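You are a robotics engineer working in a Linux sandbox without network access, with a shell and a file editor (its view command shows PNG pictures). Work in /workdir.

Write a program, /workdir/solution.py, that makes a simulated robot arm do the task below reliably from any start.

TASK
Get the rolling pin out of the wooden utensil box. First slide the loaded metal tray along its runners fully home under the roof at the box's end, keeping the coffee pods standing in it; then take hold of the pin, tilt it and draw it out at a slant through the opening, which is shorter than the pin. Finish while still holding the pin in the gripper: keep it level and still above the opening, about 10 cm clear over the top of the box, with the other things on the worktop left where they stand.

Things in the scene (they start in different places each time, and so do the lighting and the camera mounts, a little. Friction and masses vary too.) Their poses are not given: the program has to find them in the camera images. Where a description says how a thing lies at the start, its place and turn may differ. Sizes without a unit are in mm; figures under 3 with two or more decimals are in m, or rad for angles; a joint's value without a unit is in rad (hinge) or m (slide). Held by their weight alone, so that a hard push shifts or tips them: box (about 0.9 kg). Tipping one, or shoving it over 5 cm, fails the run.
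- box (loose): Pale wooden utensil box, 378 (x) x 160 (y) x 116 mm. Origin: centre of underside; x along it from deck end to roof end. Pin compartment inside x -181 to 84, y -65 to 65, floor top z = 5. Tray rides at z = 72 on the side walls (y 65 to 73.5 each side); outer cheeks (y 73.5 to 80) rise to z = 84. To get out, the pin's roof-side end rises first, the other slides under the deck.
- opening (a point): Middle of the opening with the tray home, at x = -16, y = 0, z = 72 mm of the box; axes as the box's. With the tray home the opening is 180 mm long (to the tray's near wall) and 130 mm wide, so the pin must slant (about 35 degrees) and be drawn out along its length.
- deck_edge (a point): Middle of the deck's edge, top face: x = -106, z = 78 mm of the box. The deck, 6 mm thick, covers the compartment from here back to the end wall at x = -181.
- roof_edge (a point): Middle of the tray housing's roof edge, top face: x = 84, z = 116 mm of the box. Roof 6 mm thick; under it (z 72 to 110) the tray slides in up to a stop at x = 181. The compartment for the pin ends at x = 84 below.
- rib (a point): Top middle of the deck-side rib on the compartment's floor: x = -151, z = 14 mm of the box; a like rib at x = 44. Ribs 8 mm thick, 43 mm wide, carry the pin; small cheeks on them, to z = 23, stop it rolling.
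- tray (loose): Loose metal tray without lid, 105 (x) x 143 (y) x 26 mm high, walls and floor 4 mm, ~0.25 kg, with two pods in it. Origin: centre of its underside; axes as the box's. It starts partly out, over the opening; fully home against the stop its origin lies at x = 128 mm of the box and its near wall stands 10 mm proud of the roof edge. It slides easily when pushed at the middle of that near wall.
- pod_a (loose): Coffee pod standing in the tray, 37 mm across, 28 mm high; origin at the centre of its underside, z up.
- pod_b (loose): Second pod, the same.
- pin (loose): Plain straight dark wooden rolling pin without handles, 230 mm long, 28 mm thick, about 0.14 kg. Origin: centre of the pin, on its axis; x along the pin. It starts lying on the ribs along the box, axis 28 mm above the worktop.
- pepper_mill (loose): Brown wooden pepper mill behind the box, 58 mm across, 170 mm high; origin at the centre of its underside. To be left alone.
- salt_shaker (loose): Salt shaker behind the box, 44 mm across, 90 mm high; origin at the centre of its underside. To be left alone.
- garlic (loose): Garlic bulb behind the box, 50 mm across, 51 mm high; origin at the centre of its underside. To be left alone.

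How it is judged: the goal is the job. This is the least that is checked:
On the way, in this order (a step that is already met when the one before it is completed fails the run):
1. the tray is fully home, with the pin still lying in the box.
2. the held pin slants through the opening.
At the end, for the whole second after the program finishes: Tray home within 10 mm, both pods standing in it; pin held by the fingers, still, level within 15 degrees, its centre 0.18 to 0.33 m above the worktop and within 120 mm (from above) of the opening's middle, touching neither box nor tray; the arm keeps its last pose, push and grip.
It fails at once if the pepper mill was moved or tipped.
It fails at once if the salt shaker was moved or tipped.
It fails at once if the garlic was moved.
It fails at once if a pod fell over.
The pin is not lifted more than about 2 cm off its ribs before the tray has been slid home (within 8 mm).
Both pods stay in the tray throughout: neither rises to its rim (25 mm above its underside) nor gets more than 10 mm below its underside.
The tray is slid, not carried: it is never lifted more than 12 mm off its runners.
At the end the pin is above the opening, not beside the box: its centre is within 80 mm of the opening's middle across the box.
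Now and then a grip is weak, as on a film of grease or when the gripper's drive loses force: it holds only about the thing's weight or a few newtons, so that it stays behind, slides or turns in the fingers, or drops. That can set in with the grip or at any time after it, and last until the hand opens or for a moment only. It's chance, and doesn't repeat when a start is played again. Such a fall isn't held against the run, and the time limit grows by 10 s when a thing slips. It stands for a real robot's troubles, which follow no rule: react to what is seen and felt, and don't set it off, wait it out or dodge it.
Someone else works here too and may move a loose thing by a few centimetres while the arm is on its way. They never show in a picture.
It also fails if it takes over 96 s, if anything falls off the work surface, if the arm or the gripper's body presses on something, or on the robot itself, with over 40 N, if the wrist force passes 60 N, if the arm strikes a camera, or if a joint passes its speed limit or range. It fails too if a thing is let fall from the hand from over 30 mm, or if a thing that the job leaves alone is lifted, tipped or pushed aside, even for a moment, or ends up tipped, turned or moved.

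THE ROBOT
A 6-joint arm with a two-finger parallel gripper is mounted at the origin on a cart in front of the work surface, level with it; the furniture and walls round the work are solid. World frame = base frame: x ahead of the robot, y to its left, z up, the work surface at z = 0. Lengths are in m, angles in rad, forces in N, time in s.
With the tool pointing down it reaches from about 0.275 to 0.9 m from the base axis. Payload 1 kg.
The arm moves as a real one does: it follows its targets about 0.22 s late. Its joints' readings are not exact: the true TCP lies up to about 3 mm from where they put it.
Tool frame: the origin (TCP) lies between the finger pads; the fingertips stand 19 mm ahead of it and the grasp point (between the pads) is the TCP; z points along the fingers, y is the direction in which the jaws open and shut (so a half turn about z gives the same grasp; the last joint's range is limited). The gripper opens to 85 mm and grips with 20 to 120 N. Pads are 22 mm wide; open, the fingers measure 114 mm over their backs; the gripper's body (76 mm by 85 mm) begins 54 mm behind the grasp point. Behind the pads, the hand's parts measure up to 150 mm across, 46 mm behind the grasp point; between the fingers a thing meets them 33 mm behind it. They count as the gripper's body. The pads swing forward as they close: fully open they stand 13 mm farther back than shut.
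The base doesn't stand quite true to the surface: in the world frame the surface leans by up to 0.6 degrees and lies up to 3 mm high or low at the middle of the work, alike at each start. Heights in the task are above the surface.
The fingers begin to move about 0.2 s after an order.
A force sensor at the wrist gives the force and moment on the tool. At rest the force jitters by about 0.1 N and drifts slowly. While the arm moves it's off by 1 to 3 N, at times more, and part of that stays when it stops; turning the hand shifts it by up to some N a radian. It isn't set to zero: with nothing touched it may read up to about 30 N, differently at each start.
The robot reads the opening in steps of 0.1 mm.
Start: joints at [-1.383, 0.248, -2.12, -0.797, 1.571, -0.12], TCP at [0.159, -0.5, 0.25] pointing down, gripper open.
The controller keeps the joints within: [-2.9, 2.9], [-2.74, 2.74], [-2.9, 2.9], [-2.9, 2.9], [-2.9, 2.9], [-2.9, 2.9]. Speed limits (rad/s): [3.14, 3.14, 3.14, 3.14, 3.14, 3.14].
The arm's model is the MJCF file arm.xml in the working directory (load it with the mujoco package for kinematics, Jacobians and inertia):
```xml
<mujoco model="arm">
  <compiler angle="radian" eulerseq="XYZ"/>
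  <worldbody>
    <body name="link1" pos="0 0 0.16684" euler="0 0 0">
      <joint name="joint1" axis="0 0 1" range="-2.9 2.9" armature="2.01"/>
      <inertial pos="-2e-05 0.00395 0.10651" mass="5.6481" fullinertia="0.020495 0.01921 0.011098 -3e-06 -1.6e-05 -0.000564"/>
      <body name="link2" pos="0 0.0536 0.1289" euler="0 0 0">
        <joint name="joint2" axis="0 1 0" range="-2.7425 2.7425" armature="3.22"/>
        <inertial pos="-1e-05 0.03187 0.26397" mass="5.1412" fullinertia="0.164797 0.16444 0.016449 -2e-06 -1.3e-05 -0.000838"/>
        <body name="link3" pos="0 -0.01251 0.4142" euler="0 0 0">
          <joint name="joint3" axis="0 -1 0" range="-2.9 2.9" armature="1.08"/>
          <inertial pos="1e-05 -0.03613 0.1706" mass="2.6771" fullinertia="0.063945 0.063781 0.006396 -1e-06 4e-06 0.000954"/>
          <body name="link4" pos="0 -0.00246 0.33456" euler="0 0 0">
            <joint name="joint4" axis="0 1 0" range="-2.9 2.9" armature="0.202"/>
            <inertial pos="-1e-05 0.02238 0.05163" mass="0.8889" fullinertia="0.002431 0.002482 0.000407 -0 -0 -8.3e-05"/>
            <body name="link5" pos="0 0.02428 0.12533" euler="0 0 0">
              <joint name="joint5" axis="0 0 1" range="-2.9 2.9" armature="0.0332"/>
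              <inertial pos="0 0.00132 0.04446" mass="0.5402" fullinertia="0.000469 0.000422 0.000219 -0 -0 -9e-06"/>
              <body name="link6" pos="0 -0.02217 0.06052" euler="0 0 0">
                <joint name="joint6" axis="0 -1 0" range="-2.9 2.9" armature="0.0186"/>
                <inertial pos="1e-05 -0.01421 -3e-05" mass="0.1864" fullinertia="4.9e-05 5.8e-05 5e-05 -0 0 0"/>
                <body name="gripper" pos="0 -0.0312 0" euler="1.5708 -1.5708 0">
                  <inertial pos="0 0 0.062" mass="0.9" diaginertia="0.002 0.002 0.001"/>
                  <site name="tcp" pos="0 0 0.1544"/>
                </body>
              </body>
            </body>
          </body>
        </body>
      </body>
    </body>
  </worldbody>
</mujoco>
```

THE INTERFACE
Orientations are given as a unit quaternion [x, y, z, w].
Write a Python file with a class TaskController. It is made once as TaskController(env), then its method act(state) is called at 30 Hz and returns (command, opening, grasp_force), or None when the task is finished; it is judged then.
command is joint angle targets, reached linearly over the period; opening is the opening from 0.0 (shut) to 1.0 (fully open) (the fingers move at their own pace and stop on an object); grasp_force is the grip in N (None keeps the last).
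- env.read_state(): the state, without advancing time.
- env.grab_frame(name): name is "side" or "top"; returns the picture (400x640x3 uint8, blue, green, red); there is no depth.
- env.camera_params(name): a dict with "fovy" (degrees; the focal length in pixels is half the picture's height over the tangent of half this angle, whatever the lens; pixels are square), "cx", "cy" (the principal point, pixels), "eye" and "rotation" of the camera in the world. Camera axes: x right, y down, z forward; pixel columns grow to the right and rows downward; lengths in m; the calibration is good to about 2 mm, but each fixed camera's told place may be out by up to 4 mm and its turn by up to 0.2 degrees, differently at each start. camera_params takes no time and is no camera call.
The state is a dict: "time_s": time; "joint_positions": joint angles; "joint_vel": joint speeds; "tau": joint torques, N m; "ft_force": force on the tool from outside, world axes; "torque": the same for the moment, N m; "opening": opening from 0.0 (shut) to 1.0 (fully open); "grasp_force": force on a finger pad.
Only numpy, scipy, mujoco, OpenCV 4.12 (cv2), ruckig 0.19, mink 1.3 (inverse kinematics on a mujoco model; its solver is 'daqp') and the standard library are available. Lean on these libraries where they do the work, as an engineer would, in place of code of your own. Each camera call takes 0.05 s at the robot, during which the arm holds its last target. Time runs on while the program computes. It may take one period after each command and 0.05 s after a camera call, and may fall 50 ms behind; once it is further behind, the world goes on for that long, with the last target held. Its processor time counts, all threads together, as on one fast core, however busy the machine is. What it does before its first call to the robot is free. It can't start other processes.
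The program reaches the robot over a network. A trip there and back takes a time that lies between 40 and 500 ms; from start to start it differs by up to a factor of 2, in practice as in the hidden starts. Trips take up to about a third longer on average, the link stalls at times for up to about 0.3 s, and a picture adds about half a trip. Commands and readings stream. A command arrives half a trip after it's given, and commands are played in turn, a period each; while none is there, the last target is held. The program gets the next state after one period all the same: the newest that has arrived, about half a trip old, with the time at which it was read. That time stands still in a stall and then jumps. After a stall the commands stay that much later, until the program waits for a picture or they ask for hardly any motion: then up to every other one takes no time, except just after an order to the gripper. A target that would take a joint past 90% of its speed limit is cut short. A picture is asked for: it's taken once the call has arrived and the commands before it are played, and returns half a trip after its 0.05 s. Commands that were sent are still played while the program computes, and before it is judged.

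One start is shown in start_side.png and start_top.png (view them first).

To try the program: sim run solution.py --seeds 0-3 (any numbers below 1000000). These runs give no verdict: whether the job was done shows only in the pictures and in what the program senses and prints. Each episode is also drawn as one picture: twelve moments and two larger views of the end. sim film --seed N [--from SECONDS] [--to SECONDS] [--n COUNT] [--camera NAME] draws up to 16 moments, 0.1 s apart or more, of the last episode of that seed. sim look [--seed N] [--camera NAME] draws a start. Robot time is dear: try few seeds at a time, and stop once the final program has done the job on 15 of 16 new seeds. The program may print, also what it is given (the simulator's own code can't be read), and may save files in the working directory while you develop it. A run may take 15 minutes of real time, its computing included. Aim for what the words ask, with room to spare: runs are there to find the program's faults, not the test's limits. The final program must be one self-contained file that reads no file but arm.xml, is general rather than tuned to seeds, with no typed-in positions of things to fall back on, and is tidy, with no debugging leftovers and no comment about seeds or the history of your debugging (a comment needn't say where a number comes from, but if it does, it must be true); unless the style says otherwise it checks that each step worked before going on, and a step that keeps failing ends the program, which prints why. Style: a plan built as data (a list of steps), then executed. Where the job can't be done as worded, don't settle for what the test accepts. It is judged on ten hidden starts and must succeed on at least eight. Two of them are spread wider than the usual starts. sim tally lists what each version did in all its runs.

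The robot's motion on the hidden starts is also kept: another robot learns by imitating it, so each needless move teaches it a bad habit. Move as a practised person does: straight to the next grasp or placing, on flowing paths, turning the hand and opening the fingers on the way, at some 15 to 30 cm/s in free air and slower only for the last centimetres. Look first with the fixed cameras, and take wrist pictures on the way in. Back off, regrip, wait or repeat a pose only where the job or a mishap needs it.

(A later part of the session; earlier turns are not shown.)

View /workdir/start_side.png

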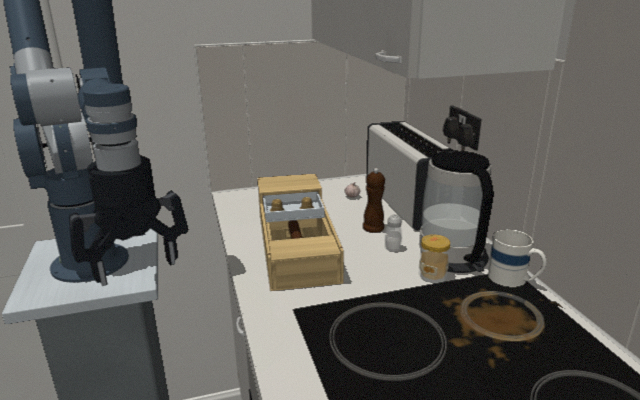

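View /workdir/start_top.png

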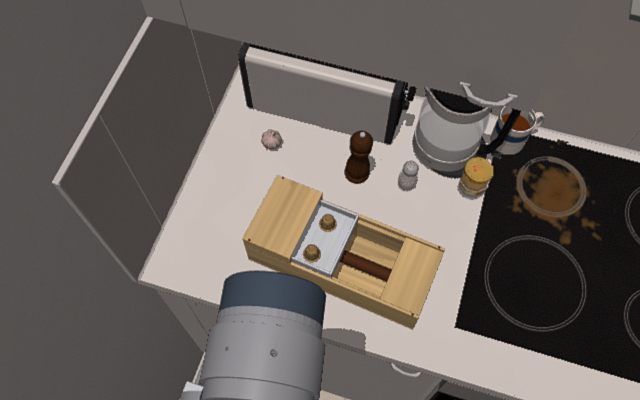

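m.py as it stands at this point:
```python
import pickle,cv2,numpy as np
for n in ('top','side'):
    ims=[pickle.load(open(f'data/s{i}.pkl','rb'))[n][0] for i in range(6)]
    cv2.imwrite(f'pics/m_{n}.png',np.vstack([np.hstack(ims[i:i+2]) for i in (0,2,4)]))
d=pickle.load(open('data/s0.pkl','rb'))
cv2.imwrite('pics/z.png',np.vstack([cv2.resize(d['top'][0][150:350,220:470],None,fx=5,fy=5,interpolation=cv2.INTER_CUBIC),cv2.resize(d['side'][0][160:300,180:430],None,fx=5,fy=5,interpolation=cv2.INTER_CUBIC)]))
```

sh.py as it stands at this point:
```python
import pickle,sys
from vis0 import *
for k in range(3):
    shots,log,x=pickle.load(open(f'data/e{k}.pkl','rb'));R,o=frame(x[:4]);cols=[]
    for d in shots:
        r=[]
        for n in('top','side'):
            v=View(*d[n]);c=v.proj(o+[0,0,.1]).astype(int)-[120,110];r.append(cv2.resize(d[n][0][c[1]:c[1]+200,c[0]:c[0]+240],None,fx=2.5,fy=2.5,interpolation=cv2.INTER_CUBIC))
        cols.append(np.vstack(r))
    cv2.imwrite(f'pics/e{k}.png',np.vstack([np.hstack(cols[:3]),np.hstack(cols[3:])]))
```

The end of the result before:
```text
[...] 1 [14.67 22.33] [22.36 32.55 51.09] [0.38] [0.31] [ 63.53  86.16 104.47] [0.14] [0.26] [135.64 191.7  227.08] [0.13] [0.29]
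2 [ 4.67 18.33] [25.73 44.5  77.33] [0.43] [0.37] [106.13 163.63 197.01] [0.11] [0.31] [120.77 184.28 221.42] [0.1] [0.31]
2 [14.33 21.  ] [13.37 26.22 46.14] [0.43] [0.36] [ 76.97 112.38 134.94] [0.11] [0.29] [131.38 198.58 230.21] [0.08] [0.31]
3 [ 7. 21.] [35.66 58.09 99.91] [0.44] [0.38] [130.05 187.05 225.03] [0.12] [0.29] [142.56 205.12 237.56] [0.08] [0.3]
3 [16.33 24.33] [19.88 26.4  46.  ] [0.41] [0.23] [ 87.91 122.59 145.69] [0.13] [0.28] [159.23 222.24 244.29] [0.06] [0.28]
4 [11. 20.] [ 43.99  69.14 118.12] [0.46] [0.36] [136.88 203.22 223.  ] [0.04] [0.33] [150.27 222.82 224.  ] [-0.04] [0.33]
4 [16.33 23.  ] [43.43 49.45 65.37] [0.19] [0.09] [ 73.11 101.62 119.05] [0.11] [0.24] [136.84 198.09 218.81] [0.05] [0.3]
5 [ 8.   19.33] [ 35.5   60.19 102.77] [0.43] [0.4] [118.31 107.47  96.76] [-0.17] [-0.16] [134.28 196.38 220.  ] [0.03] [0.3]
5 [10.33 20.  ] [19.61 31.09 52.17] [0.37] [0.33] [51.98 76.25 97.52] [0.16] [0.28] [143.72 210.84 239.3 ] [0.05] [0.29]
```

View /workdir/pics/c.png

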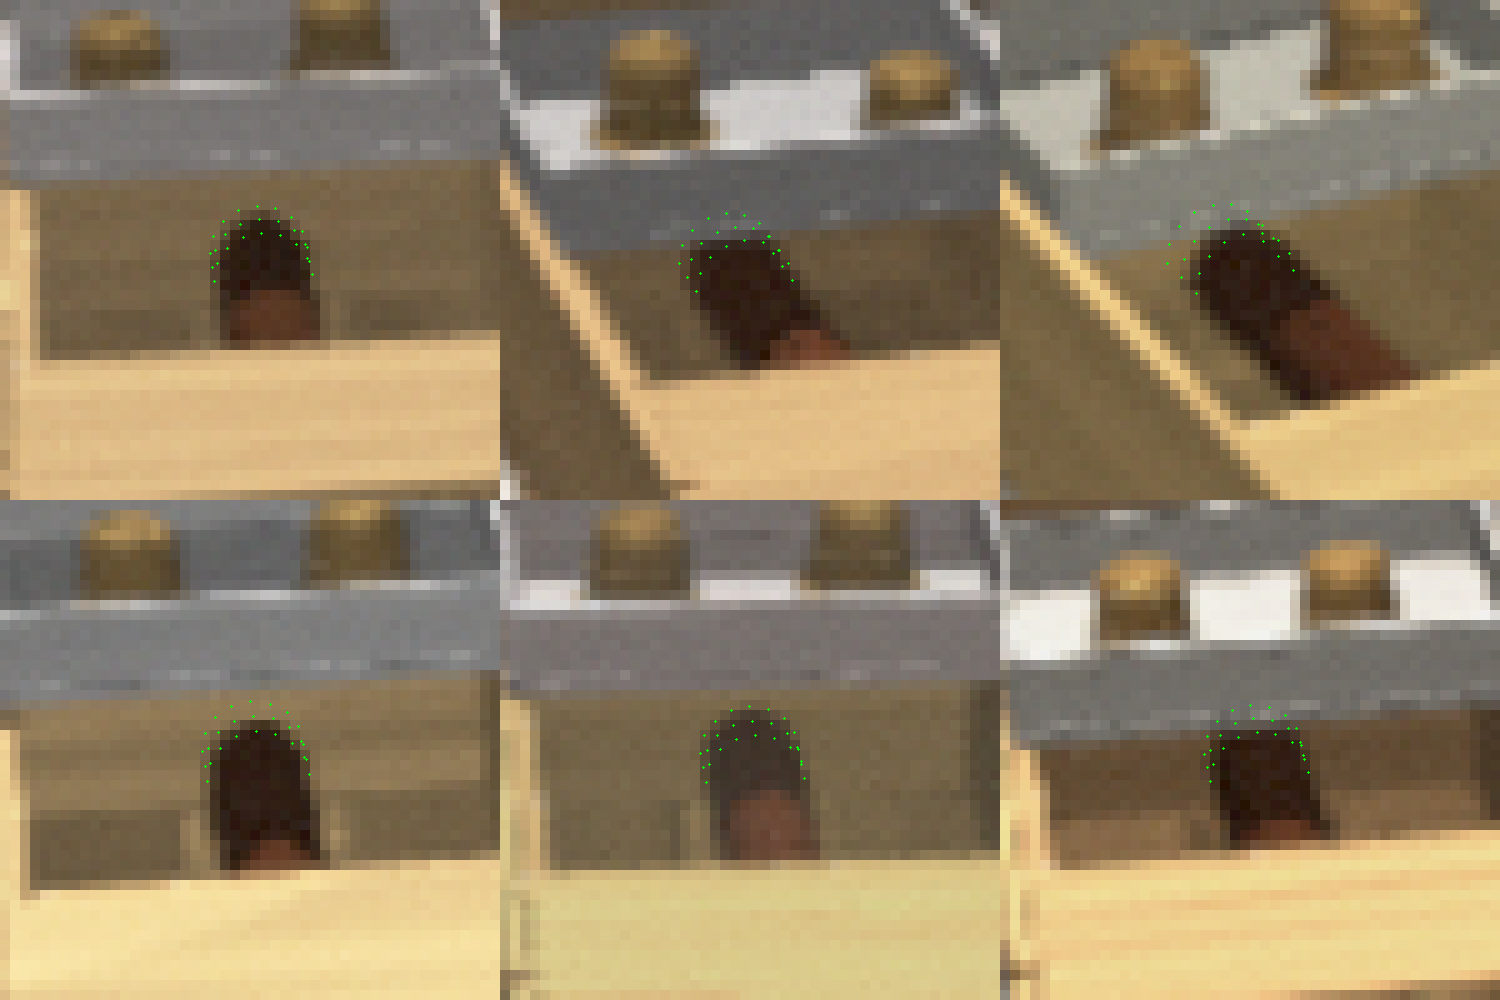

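```bash
cd /workdir; cat > solution.py <<'E'
"""Slide the tray home, then draw the rolling pin out of the utensil box at a slant.

The job is the list PLAN at the end of this file. Poses are 4x4 matrices in metres and radians,
and are given in the box's frame unless their name says otherwise.
"""
from collections import Counter, namedtuple
from itertools import product

import cv2
import mink
import mujoco
import numpy as np
from scipy.ndimage import convolve1d
from scipy.optimize import differential_evolution, least_squares
from scipy.spatial.transform import Rotation, Slerp

MM, DEG, RATE = 1e-3, np.pi / 180, 30

# ---------------------------------------------------------------- the things

# The box as solid blocks: x from, to, y from, to, z from, to (mm).
BOX_BLOCKS = [
    (-189, 189, -80, 80, -20, 5),                                # floor
    (-189, 189, -80, -65, 0, 72), (-189, 189, 65, 80, 0, 72),    # side walls
    (-189, 189, -80, -73.5, 0, 84), (-189, 189, 73.5, 80, 0, 84),  # cheeks
    (-189, -181, -80, 80, 0, 78), (84, 189, -80, 80, 0, 72),     # ends of the compartment
    (-189, -106, -80, 80, 72, 78),                               # deck
    (84, 189, -80, 80, 72, 116),                                 # tray housing
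]
DECK_EDGE, RUNNER_Z, TRAY_RIM_Z, BOX_TOP = -106 * MM, 72 * MM, 98 * MM, 116 * MM
TRAY_HOME = 75 * MM           # x of the tray's near wall against the stop
PIN_HALF, PIN_RADIUS, PIN_REST_Z = 115 * MM, 14 * MM, 28 * MM
SHOW_AT = np.array([-16 * MM, 0, BOX_TOP + 100 * MM + PIN_RADIUS])

# The way out that keeps the pin clear of rib, deck, tray and roof:
# x and z of its deck-side end (mm), its slant (degrees), and the speed up to there (m/s).
WAY_OUT = [
    (-166, 37, 3, 0.05), (-164.5, 37, 10, 0.07), (-160, 34.5, 16, 0.07), (-153, 33.5, 20, 0.07),
    (-143, 31, 24, 0.07), (-125, 31, 30, 0.10), (-100, 35, 35, 0.13), (-75, 54, 35, 0.17),
    (-80, 112, 27, 0.20),
]

# ---------------------------------------------------------------- the hand

STROKE, JAW_GAP, GRIP_FORCE = 85 * MM, 46 * MM, 45.0
TOOL_DOWN = np.diag([-1.0, 1.0, -1.0, 1.0])    # fingers down, jaws across the x axis
HALF_TURN = np.diag([-1.0, -1.0, 1.0, 1.0])
PUSH_LEAN, PUSH_Z = 15 * DEG, 98 * MM          # leaning back keeps the knuckles off the roof
PUSH_REACH = 16 * MM                           # from the TCP to the fingertips' leading edge
HOVER_Z = 145 * MM
FREE, NEAR, SLOW = 0.28, 0.15, 0.05            # speeds, m/s
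STOP_TORQUE, BUMP_FORCE = 0.4, 12.0


class Mishap(Exception):
    """A step did not work. `resume` names the step to go on from, if not the plan's usual one."""

    def __init__(self, reason, resume=None):
        super().__init__(reason)
        self.resume = resume


# ---------------------------------------------------------------- geometry

def pose(position=(0, 0, 0), slant=0.0, yaw=0.0, roll=0.0):
    """A frame whose x axis is turned by `yaw` and rises by `slant`."""
    matrix = np.eye(4)
    matrix[:3, :3] = Rotation.from_euler("ZYX", [yaw, -slant, roll]).as_matrix()
    matrix[:3, 3] = position
    return matrix


def apply(matrix, points):
    return points @ matrix[:3, :3].T + matrix[:3, 3]


def slant_of(frame):
    return np.arcsin(np.clip(frame[2, 0], -1, 1))


def yaw_of(frame):
    return np.arctan2(frame[1, 0], frame[0, 0])


def unit(vectors):
    return vectors / np.linalg.norm(vectors, axis=-1, keepdims=True)


def along(segments, spacing):
    """Points spread along line segments given in mm, and the direction at each."""
    points, directions = [], []
    for start, end in np.array(segments, float) * MM:
        count = max(int(np.linalg.norm(end - start) / spacing), 2)
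        points.append(np.linspace(start, end, count + 2)[1:-1])
        directions.append(np.tile(unit(end - start), (count, 1)))
    return np.vstack(points), np.vstack(directions)


def blocks(tray_wall=None):
    """Low and high corners of the box's blocks, with the tray if its place is given."""
    rows = list(BOX_BLOCKS)
    if tray_wall is not None:
        rows.append((tray_wall / MM, tray_wall / MM + 105, -71.5, 71.5, 72, 98))
    rows = np.array(rows, np.float32) * MM
    return rows[:, 0::2], rows[:, 1::2]


def ray_depth(origin, rays, solid):
    """How far each ray goes before it meets a block; infinite if it meets none."""
    low, high = ((corner - origin) / rays[:, None] for corner in solid)
    enter, leave = np.minimum(low, high).max(2), np.maximum(low, high).min(2)
    return np.where(enter < leave, enter, np.inf).min(1)


def clearance(points, solid):
    """Signed distance from each point to the blocks and the worktop."""
    gap = np.maximum(solid[0] - points[..., None, :], points[..., None, :] - solid[1])
    distance = np.linalg.norm(np.maximum(gap, 0), axis=-1) + np.minimum(gap.max(-1), 0)
    return np.minimum(distance.min(-1), points[..., 2])


def box_outline():
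    profile = [(-189, 0), (189, 0), (189, 116), (84, 116), (84, 84), (-189, 84)]
    segments = [((a[0], y, a[1]), (b[0], y, b[1]))
                for y in (-80, 80) for a, b in zip(profile, profile[1:] + profile[:1])]
    segments += [((x, -80, z), (x, 80, z)) for x, z in profile[:4] + [(-189, 78)]]
    return along(segments, 8 * MM)


def hand_outline():
    """Points on the outside of the hand, in the tool frame, with the jaws at JAW_GAP."""
    pad = JAW_GAP / MM / 2
    finger = [(11, pad, 17), (11, pad + 7, 17), (13, pad + 15, -12), (19, pad + 32, -30),
              (19, 68, -75)]
    body = [(38, 0, -54), (38, 42, -54), (38, 42, -150)]
    corners = np.array([np.multiply(finger + body, (sx, sy, 1))
                        for sx, sy in product((-1, 1), repeat=2)])
    segments = [(c[i], c[i + 1]) for c in corners for i in (1, 2, 3, 5, 6)]
    return np.vstack([corners.reshape(-1, 3) * MM, along(segments, 15 * MM)[0]])


OUTLINE, OUTLINE_DIRECTION = box_outline()
HAND_OUTLINE = hand_outline()


# ---------------------------------------------------------------- seeing

def sample(image, pixels):
    return cv2.remap(image, pixels.astype(np.float32), None, cv2.INTER_LINEAR,
                     borderMode=cv2.BORDER_REPLICATE)


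class View:
    """One picture with its camera, and colour measures that shadows do not change."""

    def __init__(self, name, picture, camera, offset):
        self.name = name
        self.offset = offset      # where things show, less where the told calibration puts them
        self.picture = picture.astype(np.float32)
        self.focal = picture.shape[0] / 2 / np.tan(camera["fovy"] * DEG / 2)
        self.centre = np.array([camera["cx"], camera["cy"]])
        self.eye = np.array(camera["eye"])
        self.axes = Rotation.from_quat(camera["rotation"]).as_matrix()
        colours = self.picture[::8, ::8].reshape(-1, 3) + 1
        white = np.median(colours / colours.mean(1, keepdims=True), axis=0)
        blue, green, red = cv2.split(np.log(cv2.GaussianBlur(self.picture, (0, 0), 0.7) / white + 6))
        self.wood = np.clip((green - blue - 0.05) / 0.2, 0, 1) * np.clip(3 * (green - 3.1), 0, 1)
        self.pin = np.clip((red - green - np.maximum(green - blue, 0) / 2 - 0.1) / 0.06, -1, 1)
        self.dark = np.clip(4.4 - green, 0, 1)

    def project(self, world_points):
        local = (world_points - self.eye) @ self.axes
        return local[..., :2] / local[..., 2:] * self.focal + self.centre + self.offset

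    def rays(self, pixels):
        flat = (pixels - self.centre - self.offset) / self.focal
        return unit(np.insert(flat, 2, 1, axis=-1) @ self.axes.T)

    def eye_in(self, frame):
        return (self.eye - frame[:3, 3]) @ frame[:3, :3]

    def edges(self, measure, pixels, normals, reach):
        """How far along each normal `measure` falls off (pixels), and whether it does so clearly."""
        steps = np.arange(-reach - 2, reach + 2.1, 0.5)
        line = pixels[:, None] + steps[:, None] * normals[:, None]
        windows = np.lib.stride_tricks.sliding_window_view(sample(measure, line), 9, axis=1)
        fall = windows[..., :4].mean(2) - windows[..., 5:].mean(2)
        best = fall.argmax(1)
        colours = sample(self.picture, line)[np.arange(len(best))[:, None], best[:, None] + np.arange(9)]
        inside = colours - colours[:, -1:]
        share = (inside * inside[:, :1]).sum(2) / ((inside[:, :1] ** 2).sum(2) + 1)
        return steps[best] + (np.clip(share, 0, 1).sum(1) - 0.5) / 2, fall.max(1) > 0.35


class Scene:
    """What the pictures have told about the box, the tray and the pin."""

    def __init__(self):
        self.offsets = {"top": np.zeros(2), "side": np.zeros(2)}
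        self.place = None        # the box in the world: x, y, z, yaw
        self.tray_wall = None    # x of the tray's near wall
        self.pin = None
        self.first_views = None
        self.first_place = None
        self.clutter = {}        # pixels of other things that have the pin's colour

    @property
    def box(self):
        return pose(self.place[:3], yaw=self.place[3])

    def survey(self, views):
        """Find the box anywhere in the pictures, either way round."""
        top = views[0]
        ray = top.rays(np.array(cv2.minMaxLoc(cv2.blur(top.wood, (121, 121)))[3], float))
        middle = top.eye + ray * (BOX_TOP / 2 - top.eye[2]) / ray[2]
        rough = self._search(views, np.array([*middle[:2], 0, np.pi / 2]), 6, 9)
        fits = [self._fit(views, rough + [0, 0, 0, turn], calibrate=True) for turn in (0, np.pi)]
        self.place, offsets, match = max(fits, key=lambda fit: fit[2])
        if match < 0.4:
            raise Mishap("the box was not found in the pictures")
        self._set_offsets(views, offsets)
        self.first_views, self.first_place = views, self.place
        self.note_clutter(views)

    def align_with_hand(self, side, world_tool):
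        """Tie the side camera to the arm by the hand's body, which shows as a dark cylinder."""
        axis = world_tool[:3, 3] - np.outer(np.linspace(0.105, 0.14, 12), world_tool[:3, 2])
        across = unit(np.cross(axis[0] - side.eye, world_tool[:3, 2]))
        across *= np.sign(across @ side.axes[:, 0])
        normal = np.tile(unit(side.project(axis[0] + across * MM) - side.project(axis[0])), (12, 1))
        right, seen_right = side.edges(side.dark, side.project(axis + 0.0375 * across), normal, 6)
        left, seen_left = side.edges(side.dark, side.project(axis - 0.0375 * across), -normal, 6)
        good = seen_right & seen_left & (abs(right + left) < 2)
        if good.sum() >= 5:
            column = side.offset[0] + np.median((right - left)[good]) / 2
            self.place, offsets, _ = self._fit(self.first_views, self.first_place, True, column)
            self._set_offsets([*self.first_views, side], offsets)

    def track_box(self, views):
        """Fit the box again, searching round about if it is no longer there; return how far it went."""
        place, _, match = self._fit(views, self.place)
        if match < 0.6:
            found = self._fit(views, self._search(views, self.place, 5, 3))
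            place, _, match = max((place, None, match), found, key=lambda fit: fit[2])
        if match < 0.3:
            raise Mishap("the box was lost from sight", resume="stand back")
        shift = np.linalg.norm(place[:2] - self.place[:2]) + 0.1 * abs(place[3] - self.place[3])
        self.place = place
        return shift

    def _set_offsets(self, views, offsets):
        self.offsets = dict(zip(("top", "side"), offsets))
        for view in views:
            view.offset = self.offsets[view.name]

    @staticmethod
    def _search(views, place, cells, turns):
        """Grid search, coarse then fine, for the place that puts the box's outline on wood."""
        for cell, count, turn, turn_count in ((16 * MM, cells, 10 * DEG, turns), (5 * MM, 3, 2 * DEG, 4)):
            points = OUTLINE[::7] - np.sign(OUTLINE[::7] - [0, 0, 0.04]) * cell * 0.75
            span = np.arange(-count, count + 1) * cell
            grid = np.array(list(product(span, span, [0]))) + place[:3]
            yaws = place[3] + np.arange(-turn_count, turn_count + 1) * turn
            world = np.vstack([grid[:, None] + apply(pose(yaw=yaw), points) for yaw in yaws])
            score = sum(sample(cv2.GaussianBlur(view.wood, (0, 0), cell * 200), view.project(world)).mean(1)
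                        for view in views)
            best_yaw, best_cell = divmod(score.argmax(), len(grid))
            place = np.append(grid[best_cell], yaws[best_yaw])
        return place

    @staticmethod
    def _silhouette(view, place, reach):
        """Outline points on the box's silhouette, the edges seen near them, and how many were tried."""
        box = pose(place[:3], yaw=place[3])
        pixels = view.project(apply(box, OUTLINE))
        tangents = view.project(apply(box, OUTLINE + OUTLINE_DIRECTION * MM)) - pixels
        normals = unit(tangents[:, ::-1] * [1, -1])
        ahead, behind = (np.isfinite(ray_depth(view.eye_in(box), view.rays(pixels + side * normals)
                                               @ box[:3, :3], SILHOUETTE)) for side in (0.3, -0.3))
        normals[ahead] *= -1
        rim = ahead != behind
        shift, seen = view.edges(view.wood, pixels[rim], normals[rim], reach)
        found = pixels[rim] + shift[:, None] * normals[rim]
        return OUTLINE[rim][seen], found[seen], normals[rim][seen], rim.sum()

    def _fit(self, views, place, calibrate=False, side_column=None):
        """Fit the box's silhouette. With `calibrate`, its height and the cameras' offsets are fitted too.

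        Returns the place, the offsets, and the share of the silhouette that lies on an edge.
        """
        told = [view.offset for view in views]
        start = np.concatenate([place, *told])
        free = np.arange(len(start)) if calibrate else np.array([0, 1, 3])
        scale = np.array([2 * MM, 2 * MM, 2 * MM, 0.01] + [1.0] * (len(start) - 4))

        def unpack(values):
            full = start.copy()
            full[free] = values
            for view, offset in zip(views, full[4:].reshape(-1, 2)):
                view.offset = offset
            return full

        def errors(full):
            box = pose(full[:3], yaw=full[3])
            return np.concatenate([((view.project(apply(box, points)) - found) * normals).sum(1)
                                   for view, (points, found, normals, _) in zip(views, seen)])

        def residuals(values):
            full = unpack(values)
            error = errors(full)
            priors = [*full[4:] / 1.5, full[2] / (2 * MM), *(full - start)[:4] / scale[:4] / 100]
            if side_column is not None:
                priors.append((full[6] - side_column) / 0.3)
            return np.append(error / (1 + (error / 0.7) ** 2) ** 0.35, priors)

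        values = start[free]
        for reach in (6, 2):
            full = unpack(values)
            seen = [self._silhouette(view, full[:4], reach) for view in views]
            values = least_squares(residuals, values, x_scale=scale[free], ftol=1e-4, max_nfev=15).x
        full = unpack(values)
        match = (abs(errors(full)) < 1).sum() / sum(entry[3] for entry in seen)
        for view, offset in zip(views, told):
            view.offset = offset
        return full[:4], full[4:].reshape(-1, 2), match

    def find_tray(self, views):
        """Find the tray's near wall as the line across the box where wood gives way to metal."""
        box, places = self.box, np.arange(-100, 88) * MM
        across = np.linspace(-55, 55, 23) * MM
        lines, contrast = [], 0
        for view in views:
            line = np.zeros((len(places), len(across), 3))
            line[..., 0], line[..., 1] = places[:, None], across
            line[..., 2] = np.where(view.eye_in(box)[0] < places, RUNNER_Z, TRAY_RIM_Z)[:, None]
            pixels = view.project(apply(box, line))
            step = pixels[-1, 11] - pixels[-2, 11]
            normal = unit((pixels[-1, -1] - pixels[-1, 0])[::-1] * [1, -1])
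            normal *= np.sign(normal @ step)
            fall = sum(sample(view.wood, pixels - d * normal) - sample(view.wood, pixels + d * normal)
                       for d in (1, 2.5))
            contrast = contrast + fall.mean(1) / 2 / len(views)
            lines.append((view, pixels, normal, normal @ step / MM))
        best = contrast.argmax()
        estimates = []
        for view, pixels, normal, pixels_per_metre in lines:
            shift, seen = view.edges(view.wood, pixels[best], np.tile(normal, (len(across), 1)), 2)
            estimates.extend(places[best] + shift[seen] / pixels_per_metre)
        if contrast[best] < 0.2 or len(estimates) < 6:
            raise Mishap("the tray was not found in the pictures", resume="stand back")
        self.tray_wall = np.median(estimates)

    def note_clutter(self, views):
        """While the pin is in the box, whatever has its colour outside the box is something else."""
        for view in views:
            mask = (cv2.blur(view.pin, (3, 3)) > 0).astype(np.uint8)
            hull = cv2.convexHull(view.project(apply(self.box, OUTLINE)).astype(np.int32))
            cv2.fillConvexPoly(mask, hull, 0)
            self.clutter[view.name] = cv2.dilate(mask, np.ones((5, 5))) > 0

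    def _pin_evidence(self, view, limbs):
        """Rays in and round the pin-coloured patches, each with its vote and its depth to the box."""
        box, votes = self.box, view.pin.copy()
        arm = np.zeros(votes.shape, np.uint8)
        for start, end, radius in limbs:
            ends = view.project(np.array([start, end])).astype(int).tolist()
            nearest = min((start - view.eye) @ view.axes[:, 2], (end - view.eye) @ view.axes[:, 2])
            cv2.line(arm, *ends, 1, int(2 * radius * view.focal / nearest))
        votes[(arm > 0) & (votes < 0) & (view.wood < 0.5)] *= 0.05
        votes[self.clutter[view.name]] = 0
        region = np.zeros_like(arm)
        reach = np.array(list(product((-0.36, 0.33), (-0.25, 0.25), (0, 0.36))))
        cv2.fillConvexPoly(region, cv2.convexHull(view.project(apply(box, reach)).astype(np.int32)), 1)
        patches = cv2.morphologyEx((votes > 0.3).astype(np.uint8) & region, cv2.MORPH_OPEN, np.ones((4, 4)))
        rows, columns = np.nonzero(cv2.dilate(patches, np.ones((15, 15))))
        keep = (rows + columns) % 2 == 0
        rows, columns = rows[keep], columns[keep]
        rays = (view.rays(np.column_stack([columns, rows])) @ box[:3, :3]).astype(np.float32)
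        eye = view.eye_in(box).astype(np.float32)
        return eye, rays, votes[rows, columns], ray_depth(eye, rays, blocks(self.tray_wall)), view.focal

    @staticmethod
    def _pin_cover(evidence, centres, axes):
        """How much of each ray's pixel each candidate pin would cover (rays by candidates)."""
        eye, rays, _, depth, focal = evidence
        radius, half = PIN_RADIUS - MM, PIN_HALF - 2 * MM    # its blurred rim and rounded ends show less
        centres, axes = (centres - eye).astype(np.float32), axes.astype(np.float32)
        cosine, ahead = rays @ axes.T, rays @ centres.T
        sine = np.sqrt(np.maximum(1 - cosine ** 2, 1e-4))
        aside = abs(rays @ np.cross(axes, centres).T) / sine
        station = (cosine * ahead - (axes * centres).sum(1)) / sine ** 2
        chord = np.sqrt(np.maximum(radius ** 2 - aside ** 2, 0))
        inside = np.minimum(radius - aside, (half - abs(station)) * sine + chord * abs(cosine))
        distance = ahead + station * cosine
        return np.clip(0.5 + inside * np.float32(focal / 1.5) / ahead, 0, 1) * (distance - chord / sine < depth[:, None])

    def _fit_pin(self, evidence, build, bounds, first_guesses="sobol", rounds=30, penalty=None):
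        """Search `bounds` for the pin that best explains the evidence; None if none does."""
        def cost(values):
            centres, axes = build(*values)
            total = -sum(entry[2] @ self._pin_cover(entry, centres, axes) for entry in evidence)
            return total if penalty is None else total + penalty(centres, axes)

        if not isinstance(first_guesses, str):
            first_guesses = first_guesses[cost(first_guesses.T).argsort()[:50]]
        best = differential_evolution(cost, bounds, init=first_guesses, popsize=10, maxiter=rounds, tol=1e-3,
                                      vectorized=True, updating="deferred", polish=False, seed=0).x
        centres, axes = build(*best[:, None])
        covers = [self._pin_cover(entry, centres, axes)[:, 0] for entry in evidence]
        votes = np.concatenate([entry[2] for entry in evidence])
        support, against = np.maximum(votes, 0) @ np.concatenate(covers), np.maximum(-votes, 0) @ np.concatenate(covers)
        self.debug = (support, against, np.maximum(votes, 0).sum(), len(votes))
        if support < 15 or against > 0.5 * support:
            return None
        axis = axes[0] * np.copysign(1, axes[0, 0])
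        return pose(centres[0], np.arcsin(axis[2]), np.arctan2(axis[1], axis[0]))

    def pin_on_ribs(self, views, limbs):
        def build(x, y):
            return np.column_stack([x, y, np.full_like(x, PIN_REST_Z)]), np.tile([1.0, 0, 0], (len(x), 1))

        evidence = [self._pin_evidence(view, limbs) for view in views]
        return self._fit_pin(evidence, build, [(-66 * MM, -31 * MM), (-6 * MM, 6 * MM)], rounds=12)

    def pin_in_hand(self, views, limbs, tool):
        """The pin between the pads, where it may have slid and turned."""
        def build(slide, sink, aside, turn):
            axes = np.outer(np.cos(turn), tool[:3, 0]) + np.outer(np.sin(turn), tool[:3, 2])
            held_at = tool[:3, 3] + np.outer(sink, tool[:3, 2]) + np.outer(aside, tool[:3, 1])
            return held_at + slide[:, None] * axes, axes

        evidence = [self._pin_evidence(view, limbs) for view in views]
        bounds = [(-PIN_HALF, PIN_HALF), (-20 * MM, 22 * MM), (-4 * MM, 4 * MM), (-90 * DEG, 90 * DEG)]
        guesses = np.array(list(product(np.arange(-100, 101, 25) * MM, (-6 * MM, 0, 10 * MM), [0],
                                        np.arange(-80, 81, 10) * DEG)))
        guesses[:, 2] = np.resize([-2 * MM, 2 * MM], len(guesses))
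        return self._fit_pin(evidence, build, bounds, guesses)

    def pin_anywhere(self, views, limbs):
        """The pin at rest in, on or beside the box."""
        def build(x, y, z, slant, yaw):
            axes = np.column_stack([np.cos(slant) * np.cos(yaw), np.cos(slant) * np.sin(yaw), np.sin(slant)])
            return np.column_stack([x, y, z]), axes

        def unrestful(centres, axes):
            stations = np.linspace(-1, 1, 23)[:, None] * (PIN_HALF - 0.7 * PIN_RADIUS)
            gaps = clearance(centres[:, None] + stations * axes[:, None], solid) - PIN_RADIUS
            sunk = np.maximum(-gaps.min(1) - 2 * MM, 0)
            afloat = sum(np.maximum(half.min(1) - 10 * MM, 0) for half in (gaps[:, :12], gaps[:, 11:]))
            return (4 * sunk + afloat) / MM

        solid = blocks(self.tray_wall)
        evidence = [self._pin_evidence(view, limbs) for view in views]
        eye, rays, votes = evidence[0][:3]
        rays = rays[votes > 0.5]
        if len(rays) < 15:
            return None
        random = np.random.default_rng(0)
        pairs = rays[random.integers(len(rays), size=(2, 1200))]
        heights = random.uniform(PIN_RADIUS, 0.13, 1200) + random.normal(0, 0.012, (2, 1200))
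        first, second = eye + pairs * ((heights - eye[2]) / pairs[..., 2])[..., None]
        axes = unit(second - first + 1e-6)
        axes *= np.sign(axes[:, :1])
        centres = (first + second) / 2 + axes * random.uniform(-0.06, 0.06, (1200, 1))
        guesses = np.column_stack([centres, np.arcsin(axes[:, 2]), np.arctan2(axes[:, 1], axes[:, 0])])
        bounds = np.array([(-0.4, 0.4), (-0.3, 0.3), (0.01, 0.15), (-65 * DEG, 65 * DEG), (-2, 2)])
        return self._fit_pin(evidence, build, bounds, np.clip(guesses, *bounds.T), 60, unrestful)


SILHOUETTE = tuple(np.array(corners) * MM for corners in (
    [(-189, -80, 0), (-189, -80, 0), (-189, 73.5, 0), (84, -80, 0)],
    [(189, 80, 78), (189, -73.5, 84), (189, 80, 84), (189, 80, 116)]))


# ---------------------------------------------------------------- moving

class Arm:
    """Kinematics, and the joint targets last sent."""

    def __init__(self):
        self.model = mujoco.MjModel.from_xml_path("arm.xml")
        self.data = mujoco.MjData(self.model)
        self.configuration = mink.Configuration(self.model)
        self.limits = [mink.ConfigurationLimit(self.model)]
        self.task = mink.FrameTask("tcp", "site", position_cost=1.0, orientation_cost=0.3)
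        self.target = None

    def tool(self, joints):
        """The tool's pose in the world."""
        self.data.qpos[:] = joints
        mujoco.mj_kinematics(self.model, self.data)
        matrix = pose(self.data.site_xpos[0])
        matrix[:3, :3] = self.data.site_xmat[0].reshape(3, 3)
        return matrix

    def limbs(self, joints):
        """Generous capsules (start, end, radius) round the arm and hand, in the world."""
        tool = self.tool(joints)
        shoulder, elbow, wrist, swivel, flange = self.data.xpos[2:7].copy()
        elbow_axis = self.data.xaxis[2] * 0.07
        palm = apply(tool, np.array([[0, 0, -0.08], [0, 0.05, -0.07], [0, -0.05, -0.07],
                                     [0, 0.02, 0.01], [0, -0.02, 0.01]]))
        return [(shoulder, elbow - elbow_axis, 0.07), (elbow - elbow_axis, elbow + elbow_axis, 0.075),
                (elbow + elbow_axis / 2, wrist, 0.055), (wrist, swivel, 0.05), (swivel, flange, 0.04),
                (flange, palm[0], 0.045), (palm[1], palm[3], 0.022), (palm[2], palm[4], 0.022)]

    def aim(self, world_tool):
        self.configuration.update(self.target)
        self.task.set_target(mink.SE3.from_matrix(world_tool))
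        for _ in range(2):
            velocity = mink.solve_ik(self.configuration, [self.task], 1.0, "daqp", 1e-6, limits=self.limits)
            self.configuration.integrate_inplace(velocity, 1.0)
        self.target = self.configuration.q.copy()


def flowing_path(start, waypoints):
    """One pose per period through (pose, speed) waypoints, from rest to rest, corners rounded."""
    poses = np.array([start] + [waypoint for waypoint, _ in waypoints])
    speeds = np.array([speed for _, speed in waypoints])
    turns = Rotation.from_matrix(poses[:, :3, :3])
    lengths = np.maximum(np.linalg.norm(np.diff(poses[:, :3, 3], axis=0), axis=1),
                         (turns[:-1].inv() * turns[1:]).magnitude() * 0.16)
    times = np.append(0, np.cumsum(lengths / speeds + 1e-3))
    window = np.hanning(15)
    ticks = np.clip(np.arange(-5, times[-1] * RATE + 7) / RATE, 0, times[-1])
    quaternions = Slerp(times, turns)(ticks).as_quat()
    quaternions *= np.sign(quaternions @ quaternions[len(ticks) // 2])[:, None]
    positions = np.column_stack([np.interp(ticks, times, axis) for axis in poses[:, :3, 3].T])
    smooth = convolve1d(np.hstack([positions, quaternions]), window / window.sum(), axis=0, mode="nearest")
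    path = np.tile(np.eye(4), (len(ticks), 1, 1))
    path[:, :3, 3], path[:, :3, :3] = smooth[:, :3], Rotation.from_quat(smooth[:, 3:]).as_matrix()
    return path


def choose_grasp(pin, solid):
    """The hand's pose on the pin: square on its middle, or as near to that as the box allows."""
    level = np.clip(slant_of(pin), -35 * DEG, 35 * DEG) - slant_of(pin)
    options = sorted(product((0, -15, 15, -30, 30), (0, -10, 10, -20, 20, -30, 30), (0, -15, 15), (2, 6, 10)),
                     key=lambda option: np.abs(option) @ (0.6, 0.5, 0.5, 2))
    run_in = np.vstack([HAND_OUTLINE - (0, 0, back * MM) for back in (0, 15, 30, 50)])
    best, best_room = None, -np.inf
    for shift, roll, lean, height in options:
        grasp = (pin @ pose((shift * MM, 0, 0), level + lean * DEG) @ pose(roll=roll * DEG)
                 @ pose((0, 0, height * MM)) @ TOOL_DOWN)
        room = clearance(apply(grasp, run_in), solid).min()
        if room > best_room + 0.5 * MM:
            best, best_room = grasp, room
        if room >= 4 * MM:
            break
    return best if best_room > 0 else None


def way_out(pin):
    """Waypoints (pose of the pin, speed) from where the pin lies to its place above the opening."""
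    slant, yaw = slant_of(pin), yaw_of(pin)
    deck_end, roof_end = apply(pin, np.array([[-PIN_HALF, 0, 0], [PIN_HALF, 0, 0]]))

    def in_box(end):
        return -0.185 < end[0] < 0.09 and abs(end[1]) < 0.07 and end[2] < RUNNER_Z

    def raised(by, drawn=0.0):
        return pose((0, 0, by)) @ pin @ pose((drawn, 0, 0))

    if in_box(deck_end) and deck_end[0] < DECK_EDGE + 20 * MM:
        waypoints = [(raised(5 * MM), SLOW)]
        for x, z, degrees, speed in WAY_OUT:
            if slant < 5 * DEG or (degrees * DEG > slant + DEG and x * MM > deck_end[0]) or z > 50:
                end = (x * MM, deck_end[1] + (x * MM - deck_end[0]) * np.tan(yaw), z * MM)
                waypoints.append((pose(end, max(degrees * DEG, slant), yaw) @ pose((PIN_HALF, 0, 0)), speed))
    elif in_box(roof_end):
        waypoints = [(raised(6 * MM), SLOW), (raised(15 * MM, -35 * MM), NEAR / 2),
                     (raised(0.19 - pin[2, 3], -35 * MM), NEAR)]
    else:
        waypoints = [(raised(10 * MM), SLOW), (raised(max(0.21 - pin[2, 3], 20 * MM)), NEAR)]
    return waypoints + [(pose(SHOW_AT), 0.2)]


# ---------------------------------------------------------------- the job

class TaskController:
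    """Runs PLAN. Each step is a generator that yields once per period and raises Mishap if it fails."""

    def __init__(self, env):
        self.env = env
        self.arm = Arm()
        self.scene = Scene()
        self.state = env.read_state()
        self.arm.target = np.array(self.state["joint_positions"])
        self.gap = STROKE
        self.tool_in_pin = None
        self.trail = []
        self.job = self.execute(PLAN)

    def act(self, state):
        self.state = state
        if next(self.job, "finished") == "finished":
            return None
        return self.arm.target, self.gap / STROKE, GRIP_FORCE

    def execute(self, plan):
        names = [step.name for step in plan]
        failures, index = Counter(), 0
        while True:
            step = plan[index]
            try:
                yield from step.action(self) or ()
            except Mishap as mishap:
                failures[step.name] += 1
                if failures[step.name] >= step.tries:
                    print(f"Giving up: '{step.name}' keeps failing: {mishap}")
                    return
                print(f"{self.state['time_s']:.1f} s, '{step.name}': {mishap}")
                index = names.index(mishap.resume or step.on_mishap)
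                continue
            if step.then == "end":
                print(f"{self.state['time_s']:.1f} s: the tray is home and the pin is held level above the opening")
                return
            index = names.index(step.then) if step.then else index + 1

    # -- senses

    def look(self, *names):
        views = [View(name, self.env.grab_frame(name), self.env.camera_params(name), self.scene.offsets[name])
                 for name in names]
        self.state = self.env.read_state()
        return views

    def tool(self, joints=None):
        """The tool's pose in the box's frame: as ordered, or at the given joint angles."""
        return np.linalg.inv(self.scene.box) @ self.arm.tool(self.arm.target if joints is None else joints)

    def limbs(self):
        return self.arm.limbs(self.state["joint_positions"])

    def lag(self):
        """How far the hand still is from where it was ordered."""
        return np.linalg.norm(self.tool(self.state["joint_positions"])[:3, 3] - self.tool()[:3, 3])

    def width(self):
        return self.state["opening"] * STROKE

    def holding(self):
        return abs(self.width() - 2 * PIN_RADIUS) < 6 * MM

    def firm(self):
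        return self.holding() and self.state["grasp_force"] > GRIP_FORCE / 2

    # -- motions

    def wait_for(self, condition, seconds):
        for _ in range(int(seconds * RATE)):
            if condition():
                return True
            yield
        return condition()

    def move(self, waypoints, alarm=lambda: False):
        """Follow waypoints; brake and return False at `alarm`, back off and raise at a bump."""
        box, rest_force = self.scene.box, np.array(self.state["ft_force"])
        path = flowing_path(self.arm.tool(self.arm.target), [(box @ goal, speed) for goal, speed in waypoints])
        self.trail = [self.arm.target]
        for index, world_tool in enumerate(path):
            if np.linalg.norm(self.state["ft_force"] - rest_force) > BUMP_FORCE:
                yield from self.back_off()
                raise Mishap("the hand bumped into something")
            if alarm():
                for ahead in (0, 1, 1, 2, 2):
                    self.arm.aim(path[min(index + ahead, len(path) - 1)])
                    yield
                return False
            self.arm.aim(world_tool)
            self.trail.append(self.arm.target)
            yield
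        return True

    def back_off(self):
        """Return at once along the path to a little before where the arm was last read."""
        read_at = np.linalg.norm(np.array(self.trail) - self.state["joint_positions"], axis=1).argmin()
        for joints in self.trail[max(read_at - 4, 0):][::-2]:
            self.arm.target = joints
            yield
        yield from self.wait_for(lambda: False, 0.5)

    def nearest_turn(self, goal):
        """`goal` or its half turn about the fingers, whichever is nearer to how the hand stands."""
        return goal if goal[:3, 1] @ self.tool()[:3, 1] >= 0 else goal @ HALF_TURN

    def pushing(self, tips_x, z):
        return self.nearest_turn(pose((tips_x - PUSH_REACH, 0, z), PUSH_LEAN) @ TOOL_DOWN)

    # -- steps

    def survey(self):
        views = self.look("top", "side")
        self.scene.survey(views)
        self.scene.find_tray(views)

    def reach_tray(self):
        self.gap = JAW_GAP
        hover = self.pushing(self.scene.tray_wall - 25 * MM, HOVER_Z)
        back = self.tool()[:3, 3] - hover[:3, 3]
        waypoints = [(hover, 0.2)]
        if np.linalg.norm(back[:2]) > 0.2:
            lead_in = np.append(unit(back[:2]) * 0.1, 0.05)
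            waypoints.insert(0, (pose(lead_in) @ hover, FREE))
        yield from self.move(waypoints)
        yield from self.wait_for(lambda: self.lag() < 10 * MM, 1.0)

    def look_again(self):
        """Someone may have moved the box or the tray in the meantime."""
        views = self.look("side")
        self.scene.align_with_hand(views[0], self.arm.tool(self.state["joint_positions"]))
        if self.scene.track_box(views) > 6 * MM:
            print("the box has been moved")
            views = self.look("top") + views
            self.scene.track_box(views)
        self.scene.find_tray(views[-1:])
        self.scene.note_clutter(views[-1:])

    def push_tray(self):
        """Slide the tray with both fingertips until the stop is felt."""
        wall, across = self.scene.tray_wall, self.scene.box[:3, 1]
        free_torque = self.state["torque"] @ across

        def at_stop():
            return self.state["torque"] @ across - free_torque > STOP_TORQUE

        start = self.pushing(wall - 18 * MM, PUSH_Z)
        waypoints = [(start, NEAR), (self.pushing(min(wall + 3 * MM, TRAY_HOME - 10 * MM), PUSH_Z), 0.07),
                     (self.pushing(TRAY_HOME - 8 * MM, PUSH_Z), 0.11), (self.pushing(TRAY_HOME, PUSH_Z), 0.03)]
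        if np.linalg.norm((start - self.tool())[:2, 3]) > 15 * MM:
            waypoints.insert(0, (self.pushing(wall - 22 * MM, HOVER_Z - 10 * MM), NEAR))
        yield from self.move(waypoints, alarm=at_stop)
        for further in (3 * MM, 6 * MM, 9 * MM):
            yield from self.wait_for(lambda: at_stop() or self.lag() < 0.5 * MM, 1.5)
            if at_stop():
                break
            yield from self.move([(self.pushing(TRAY_HOME + further, PUSH_Z), 0.03)], alarm=at_stop)

    def check_tray(self):
        views = self.look("side")
        self.scene.track_box(views)
        self.scene.find_tray(views)
        if self.scene.tray_wall < TRAY_HOME - 5 * MM:
            raise Mishap(f"the tray is {(TRAY_HOME - self.scene.tray_wall) / MM:.0f} mm short of home")
        self.scene.pin = self.scene.pin_on_ribs(views, self.limbs())
        if self.scene.pin is None:
            raise Mishap("the pin is not seen on its ribs")

    def take_pin(self):
        grasp = choose_grasp(self.scene.pin, blocks(self.scene.tray_wall))
        if grasp is None:
            raise Mishap("the pin lies where the fingers cannot get round it")
        grasp, tool = self.nearest_turn(grasp), self.tool()
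        above = grasp @ pose((0, 0, -65 * MM))
        waypoints = [(above, 0.2), (grasp @ pose((0, 0, -30 * MM)), NEAR), (grasp, 0.07)]
        if tool[2, 3] > HOVER_Z:
            over = above.copy()
            over[2, 3] = max(above[2, 3] + 20 * MM, HOVER_Z + 30 * MM)
            waypoints.insert(0, (over, FREE))
        self.gap = JAW_GAP
        yield from self.move(waypoints)
        yield from self.wait_for(lambda: self.lag() < 12 * MM, 1.0)
        self.gap = 0.0
        yield from self.wait_for(lambda: self.firm() or self.width() < PIN_RADIUS, 2.0)
        if not self.firm():
            raise Mishap("the grip is weak" if self.holding() else "the fingers closed on nothing")
        self.tool_in_pin = np.linalg.inv(self.scene.pin) @ grasp

    def draw_out(self):
        waypoints = [(pin @ self.tool_in_pin, speed) for pin, speed in way_out(self.scene.pin)]
        yield from self.move(waypoints, alarm=lambda: not self.holding())
        yield from self.wait_for(lambda: self.lag() < 5 * MM or not self.holding(), 1.0)
        if not self.holding():
            raise Mishap("the pin slipped out of the fingers")

    def check_hold(self):
        views = self.look("side", "top")
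        tool = self.tool(self.state["joint_positions"])
        pin = self.scene.pin_in_hand(views, self.limbs(), tool) if self.holding() else None
        if pin is None:
            raise Mishap("the pin is not in the fingers")
        self.scene.pin = pin

    def stand_back(self):
        """Open the hand, take it out of the cameras' way and see how things stand."""
        self.gap = JAW_GAP
        yield from self.wait_for(lambda: self.width() > JAW_GAP - 8 * MM, 1.0)
        tool = self.tool()
        waypoints = []
        if tool[2, 3] < 0.19:
            out = tool @ pose((0, 0, -40 * MM))
            up = pose((0, 0, max(0.19 - out[2, 3], 0))) @ out
            waypoints = [(tool @ pose((-4 * MM * np.sign(tool[0, 0]) * (tool[0, 3] > 0.03), 0, -10 * MM)), NEAR / 2), (out, NEAR), (up, 0.2)]
        towards_base = np.sign(np.linalg.inv(self.scene.box)[1, 3])
        aside = self.nearest_turn(pose((-0.2, 0.08 * towards_base, 0.25)) @ TOOL_DOWN)
        yield from self.move(waypoints + [(aside, FREE)])
        yield from self.wait_for(lambda: self.lag() < 10 * MM, 1.0)

    def find_again(self):
        views = self.look("top", "side")
        self.scene.track_box(views)
        self.scene.find_tray(views)
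        if self.scene.tray_wall < TRAY_HOME - 5 * MM:
            raise Mishap("the tray is not home", resume="reach for the tray")
        self.scene.pin = self.scene.pin_anywhere(views, self.limbs())
        if self.scene.pin is None:
            raise Mishap("the pin is nowhere to be seen")


Step = namedtuple("Step", "name action on_mishap tries then", defaults=(3, None))

PLAN = [
    Step("survey", TaskController.survey, on_mishap="survey"),
    Step("reach for the tray", TaskController.reach_tray, on_mishap="stand back"),
    Step("look again", TaskController.look_again, on_mishap="stand back"),
    Step("push the tray home", TaskController.push_tray, on_mishap="stand back"),
    Step("check the tray", TaskController.check_tray, on_mishap="stand back"),
    Step("take the pin", TaskController.take_pin, on_mishap="stand back", tries=4),
    Step("draw it out", TaskController.draw_out, on_mishap="stand back", tries=4),
    Step("check the hold", TaskController.check_hold, on_mishap="stand back", tries=4, then="end"),
    # Only after a mishap:
    Step("stand back", TaskController.stand_back, on_mishap="stand back"),
    Step("find things again", TaskController.find_again, on_mishap="find things again", then="take the pin"),
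]
E
cat > off.py <<'E'
import pickle,time,glob
from solution import *
np.set_printoptions(suppress=True,linewidth=200,precision=1)
arm=Arm()
def V(sc,d,*ns):return [View(n,*d[n],sc.offsets[n]) for n in ns]
def pl(sc):return sc.place*[1e3,1e3,1e3,57.3],np.concatenate(list(sc.offsets.values()))
def pp(p):return None if p is None else (p[:3,3]*1e3,round(slant_of(p)/DEG,1),round(yaw_of(p)/DEG,1))
class T:
    def __init__(s,n):s.n=n
    def __enter__(s):s.t=time.process_time()
    def __exit__(s,*a):print('   [%s %.0f ms]'%(s.n,1e3*(time.process_time()-s.t)))
if __name__=='__main__':
  for i in range(6):
    d=pickle.load(open(f'data/s{i}.pkl','rb'));sc=Scene();t=time.process_time();vs=V(sc,d,'top','side');sc.survey(vs);t=time.process_time()-t
    w=[]
    for v in(vs,vs[:1],vs[1:]):sc.find_tray(v);w.append(sc.tray_wall*1e3)
    q=[-1.383, 0.248, -2.12, -0.797, 1.571, -0.12]
    print(i,*pl(sc),np.array(w),round(t,2),pp(sc.pin_on_ribs(vs[1:],arm.limbs(q))),np.array(sc.debug),pp(sc.pin_anywhere(vs,arm.limbs(q))),np.array(sc.debug))
  for k in range(3):
    S,log,x=pickle.load(open(f'data/e{k}.pkl','rb'));sc=Scene();sc.survey(V(sc,S[0],'top','side'));print('E',k,*pl(sc))
    q=S[1]['st']['joint_positions'];v=V(sc,S[1],'side')
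    with T('align'):sc.align_with_hand(v[0],arm.tool(q))
    print(*pl(sc))
    for j in(1,2,3,5):
        q=S[j]['st']['joint_positions'];v=V(sc,S[j],'side');t=time.process_time();sh=sc.track_box(v);sc.find_tray(v);t=time.process_time()-t
        m=sc._fit(v,sc.place)[2]
        print(j,round(sh*1e3,1),round(m,2),pl(sc)[0],round(sc.tray_wall*1e3,1),round(t,2),'tcp',(np.linalg.inv(sc.box)@arm.tool(q))[:3,3]*1e3,end=' ')
        t=time.process_time()
        if j<5:print(pp(sc.pin_on_ribs(v,arm.limbs(q))),np.array(sc.debug),end='')
        else:print(pp(sc.pin_in_hand(V(sc,S[j],'side','top'),arm.limbs(q),np.linalg.inv(sc.box)@arm.tool(q))),np.array(sc.debug),end='')
        print(' %.2f'%(time.process_time()-t))
E
export OMP_NUM_THREADS=1 OPENBLAS_NUM_THREADS=1; python3 off.py
```

```text
0 [522.6  79.4  -2.1  78.7] [ 1.7  0.4 -1.9  0.2] [23.1 23.  24.5] 0.31 (array([-57.6,  -0.5,  28. ]), np.float64(0.0), np.float64(0.0)) [ 39.6   2.4  40.6 279. ] (array([-56.8,  -1.4,  24.3]), np.float64(1.8), np.float64(0.6)) [ 364.3   16.   368.4 1323. ]
1 [522.5  58.   -1.3  91.7] [2.3 1.  0.7 1.2] [-11.2 -10.  -11.8] 0.26 (array([-51.2,   0.5,  28. ]), np.float64(0.0), np.float64(0.0)) [ 55.1   1.7  55.8 327. ] (array([-47.5,  -0.1,  27.6]), np.float64(-0.9), np.float64(-0.2)) [ 296.4    7.1  302.2 1112. ]
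2 [503.  -36.7  -2.4 100. ] [-0.5  1.3  1.   0.8] [-1.4 -1.7 -0.2] 0.3 (array([-56.4,  -1.8,  28. ]), np.float64(0.0), np.float64(0.0)) [ 80.4  11.2  80.9 398. ] (array([-60.4,  -1.6,  23.5]), np.float64(3.5), np.float64(1.2)) [ 345.2   40.8  346.6 1203. ]
3 [501.   13.7  -2.1  80.5] [ 1.7  0.6 -2.1 -1. ] [13.  12.  14.3] 0.27 (array([-59.1,   0.6,  28. ]), np.float64(0.0), np.float64(0.0)) [ 51.    5.1  51.8 303. ] (array([-62.4,  -1.5,  23.3]), np.float64(3.2), np.float64(1.0)) [ 348.6   21.6  351.7 1275. ]
4 [544.2  53.5  -4.1  80. ] [-0.   1.6 -1.  -0.8] [13.3 13.2 14.5] 0.26 (array([-66.,  -2.,  28.]), np.float64(0.0), np.float64(0.0)) [ 25.4  10.2  25.7 229. ] (array([-63.7,  -3.7,  17.4]), np.float64(-0.1), np.float64(-0.4)) [ 318.3   28.5  320.5 1190. ]
5 [453.5  98.1  -3.   84.7] [ 1.5  1.9 -2.3 -1.5] [-15.6 -16.6 -14.6] 0.34 (array([-53.1,  -1.3,  28. ]), np.float64(0.0), np.float64(0.0)) [ 41.9   2.4  42.2 272. ] (array([-34.1,  -3.2,  18.8]), np.float64(1.0), np.float64(0.2)) [ 265.4   17.6  267.4 1042. ]
E 0 [522.6  79.4  -2.1  78.7] [ 1.7  0.4 -1.9  0.2]
   [align 44 ms]
[517.4  81.3  -2.7  78.7] [ 3.3 -1.6  0.2 -0. ]
1 0.9 0.82 [517.3  81.9  -2.7  78.9] 23.9 0.02 tcp [-60.6  -6.2 145.7] (array([-59.2,  -0.4,  28. ]), np.float64(0.0), np.float64(0.0)) [ 39.4   1.4  41.2 272. ] 0.03
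2 6.0 0.83 [518.6  87.6  -2.7  79. ] 77.4 0.02 tcp [54.6 -6.9 98.8] (array([-50.7,  -0.4,  28. ]), np.float64(0.0), np.float64(0.0)) [ 36.5   4.7  37.2 279. ] 0.03
3 0.6 0.79 [518.3  87.9  -2.7  79.1] 77.9 0.02 tcp [-59.6  -6.2 125.7] (array([-51. ,  -0.9,  28. ]), np.float64(0.0), np.float64(0.0)) [ 44.3   1.5  46.2 291. ] 0.03
5 3.4 0.94 [521.4  87.5  -2.7  79.3] 77.5 0.02 tcp [-22.8  -3.3 233.6] (array([ -9.7,  -3. , 232. ]), np.float64(-0.5), np.float64(-0.7)) [ 554.1   33.5  564.1 1992. ] 0.27
E 1 [503.  -36.7  -2.4 100. ] [-0.5  1.3  1.   0.8]
   [align 48 ms]
[501.2 -36.3  -2.5 100. ] [-0.1  0.5  1.8  0.8]
1 0.1 0.85 [501.2 -36.2  -2.5 100. ] 0.1 0.03 tcp [-60.3  -2.4 145.4] (array([-61.4,   0.7,  28. ]), np.float64(0.0), np.float64(0.0)) [ 74.5  12.8  75.7 397. ] 0.04
2 3.9 0.83 [500.4 -32.4  -2.5 100. ] 78.6 0.03 tcp [56.8 -2.9 98.7] (array([-60.9,  -0.8,  28. ]), np.float64(0.0), np.float64(0.0)) [ 77.1  12.6  77.7 397. ] 0.04
3 0.2 0.82 [500.4 -32.3  -2.5 100. ] 80.0 0.02 tcp [-57.3  -2.5 125.4] (array([-58.8,   0.6,  28. ]), np.float64(0.0), np.float64(0.0)) [ 76.9  15.4  77.6 389. ] 0.04
5 2.0 0.98 [501.9 -32.2  -2.5 100.2] 79.0 0.02 tcp [-20.   -0.9 233.3] (array([-15.7,  -1.2, 234. ]), np.float64(-0.8), np.float64(-0.4)) [ 571.    38.8  579.9 2065. ] 0.50
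E 2 [501.   13.7  -2.1  80.5] [ 1.7  0.6 -2.1 -1. ]
   [align 50 ms]
[496.4  14.4  -1.4  80.6] [ 2.8 -1.1 -0.3 -0.9]
1 0.5 0.78 [496.4  14.7  -1.4  80.7] 14.0 0.02 tcp [-58.7  -6.8 143.4] (array([-59.5,   0.7,  28. ]), np.float64(0.0), np.float64(0.0)) [ 51.8   5.1  52.3 305. ] 0.03
2 8.6 0.81 [498.   23.1  -1.4  80.7] 78.1 0.03 tcp [53.8 -7.2 96.3] (array([-56.5,  -0.3,  28. ]), np.float64(0.0), np.float64(0.0)) [ 51.5   4.   51.9 306. ] 0.04
3 0.3 0.81 [497.9  23.   -1.4  80.8] 78.0 0.02 tcp [-60.1  -6.5 123.4] (array([-56.8,  -0.3,  28. ]), np.float64(0.0), np.float64(0.0)) [ 55.4   2.2  56.7 315. ] 0.02
5 6.3 0.91 [502.7  22.3  -1.4  81.7] 78.4 0.04 tcp [-23.2  -1.6 231.4] (array([-13.7,  -2.2, 232.3]), np.float64(-1.0), np.float64(-1.3)) [ 567.6   36.4  576.4 2011. ] 0.43
```

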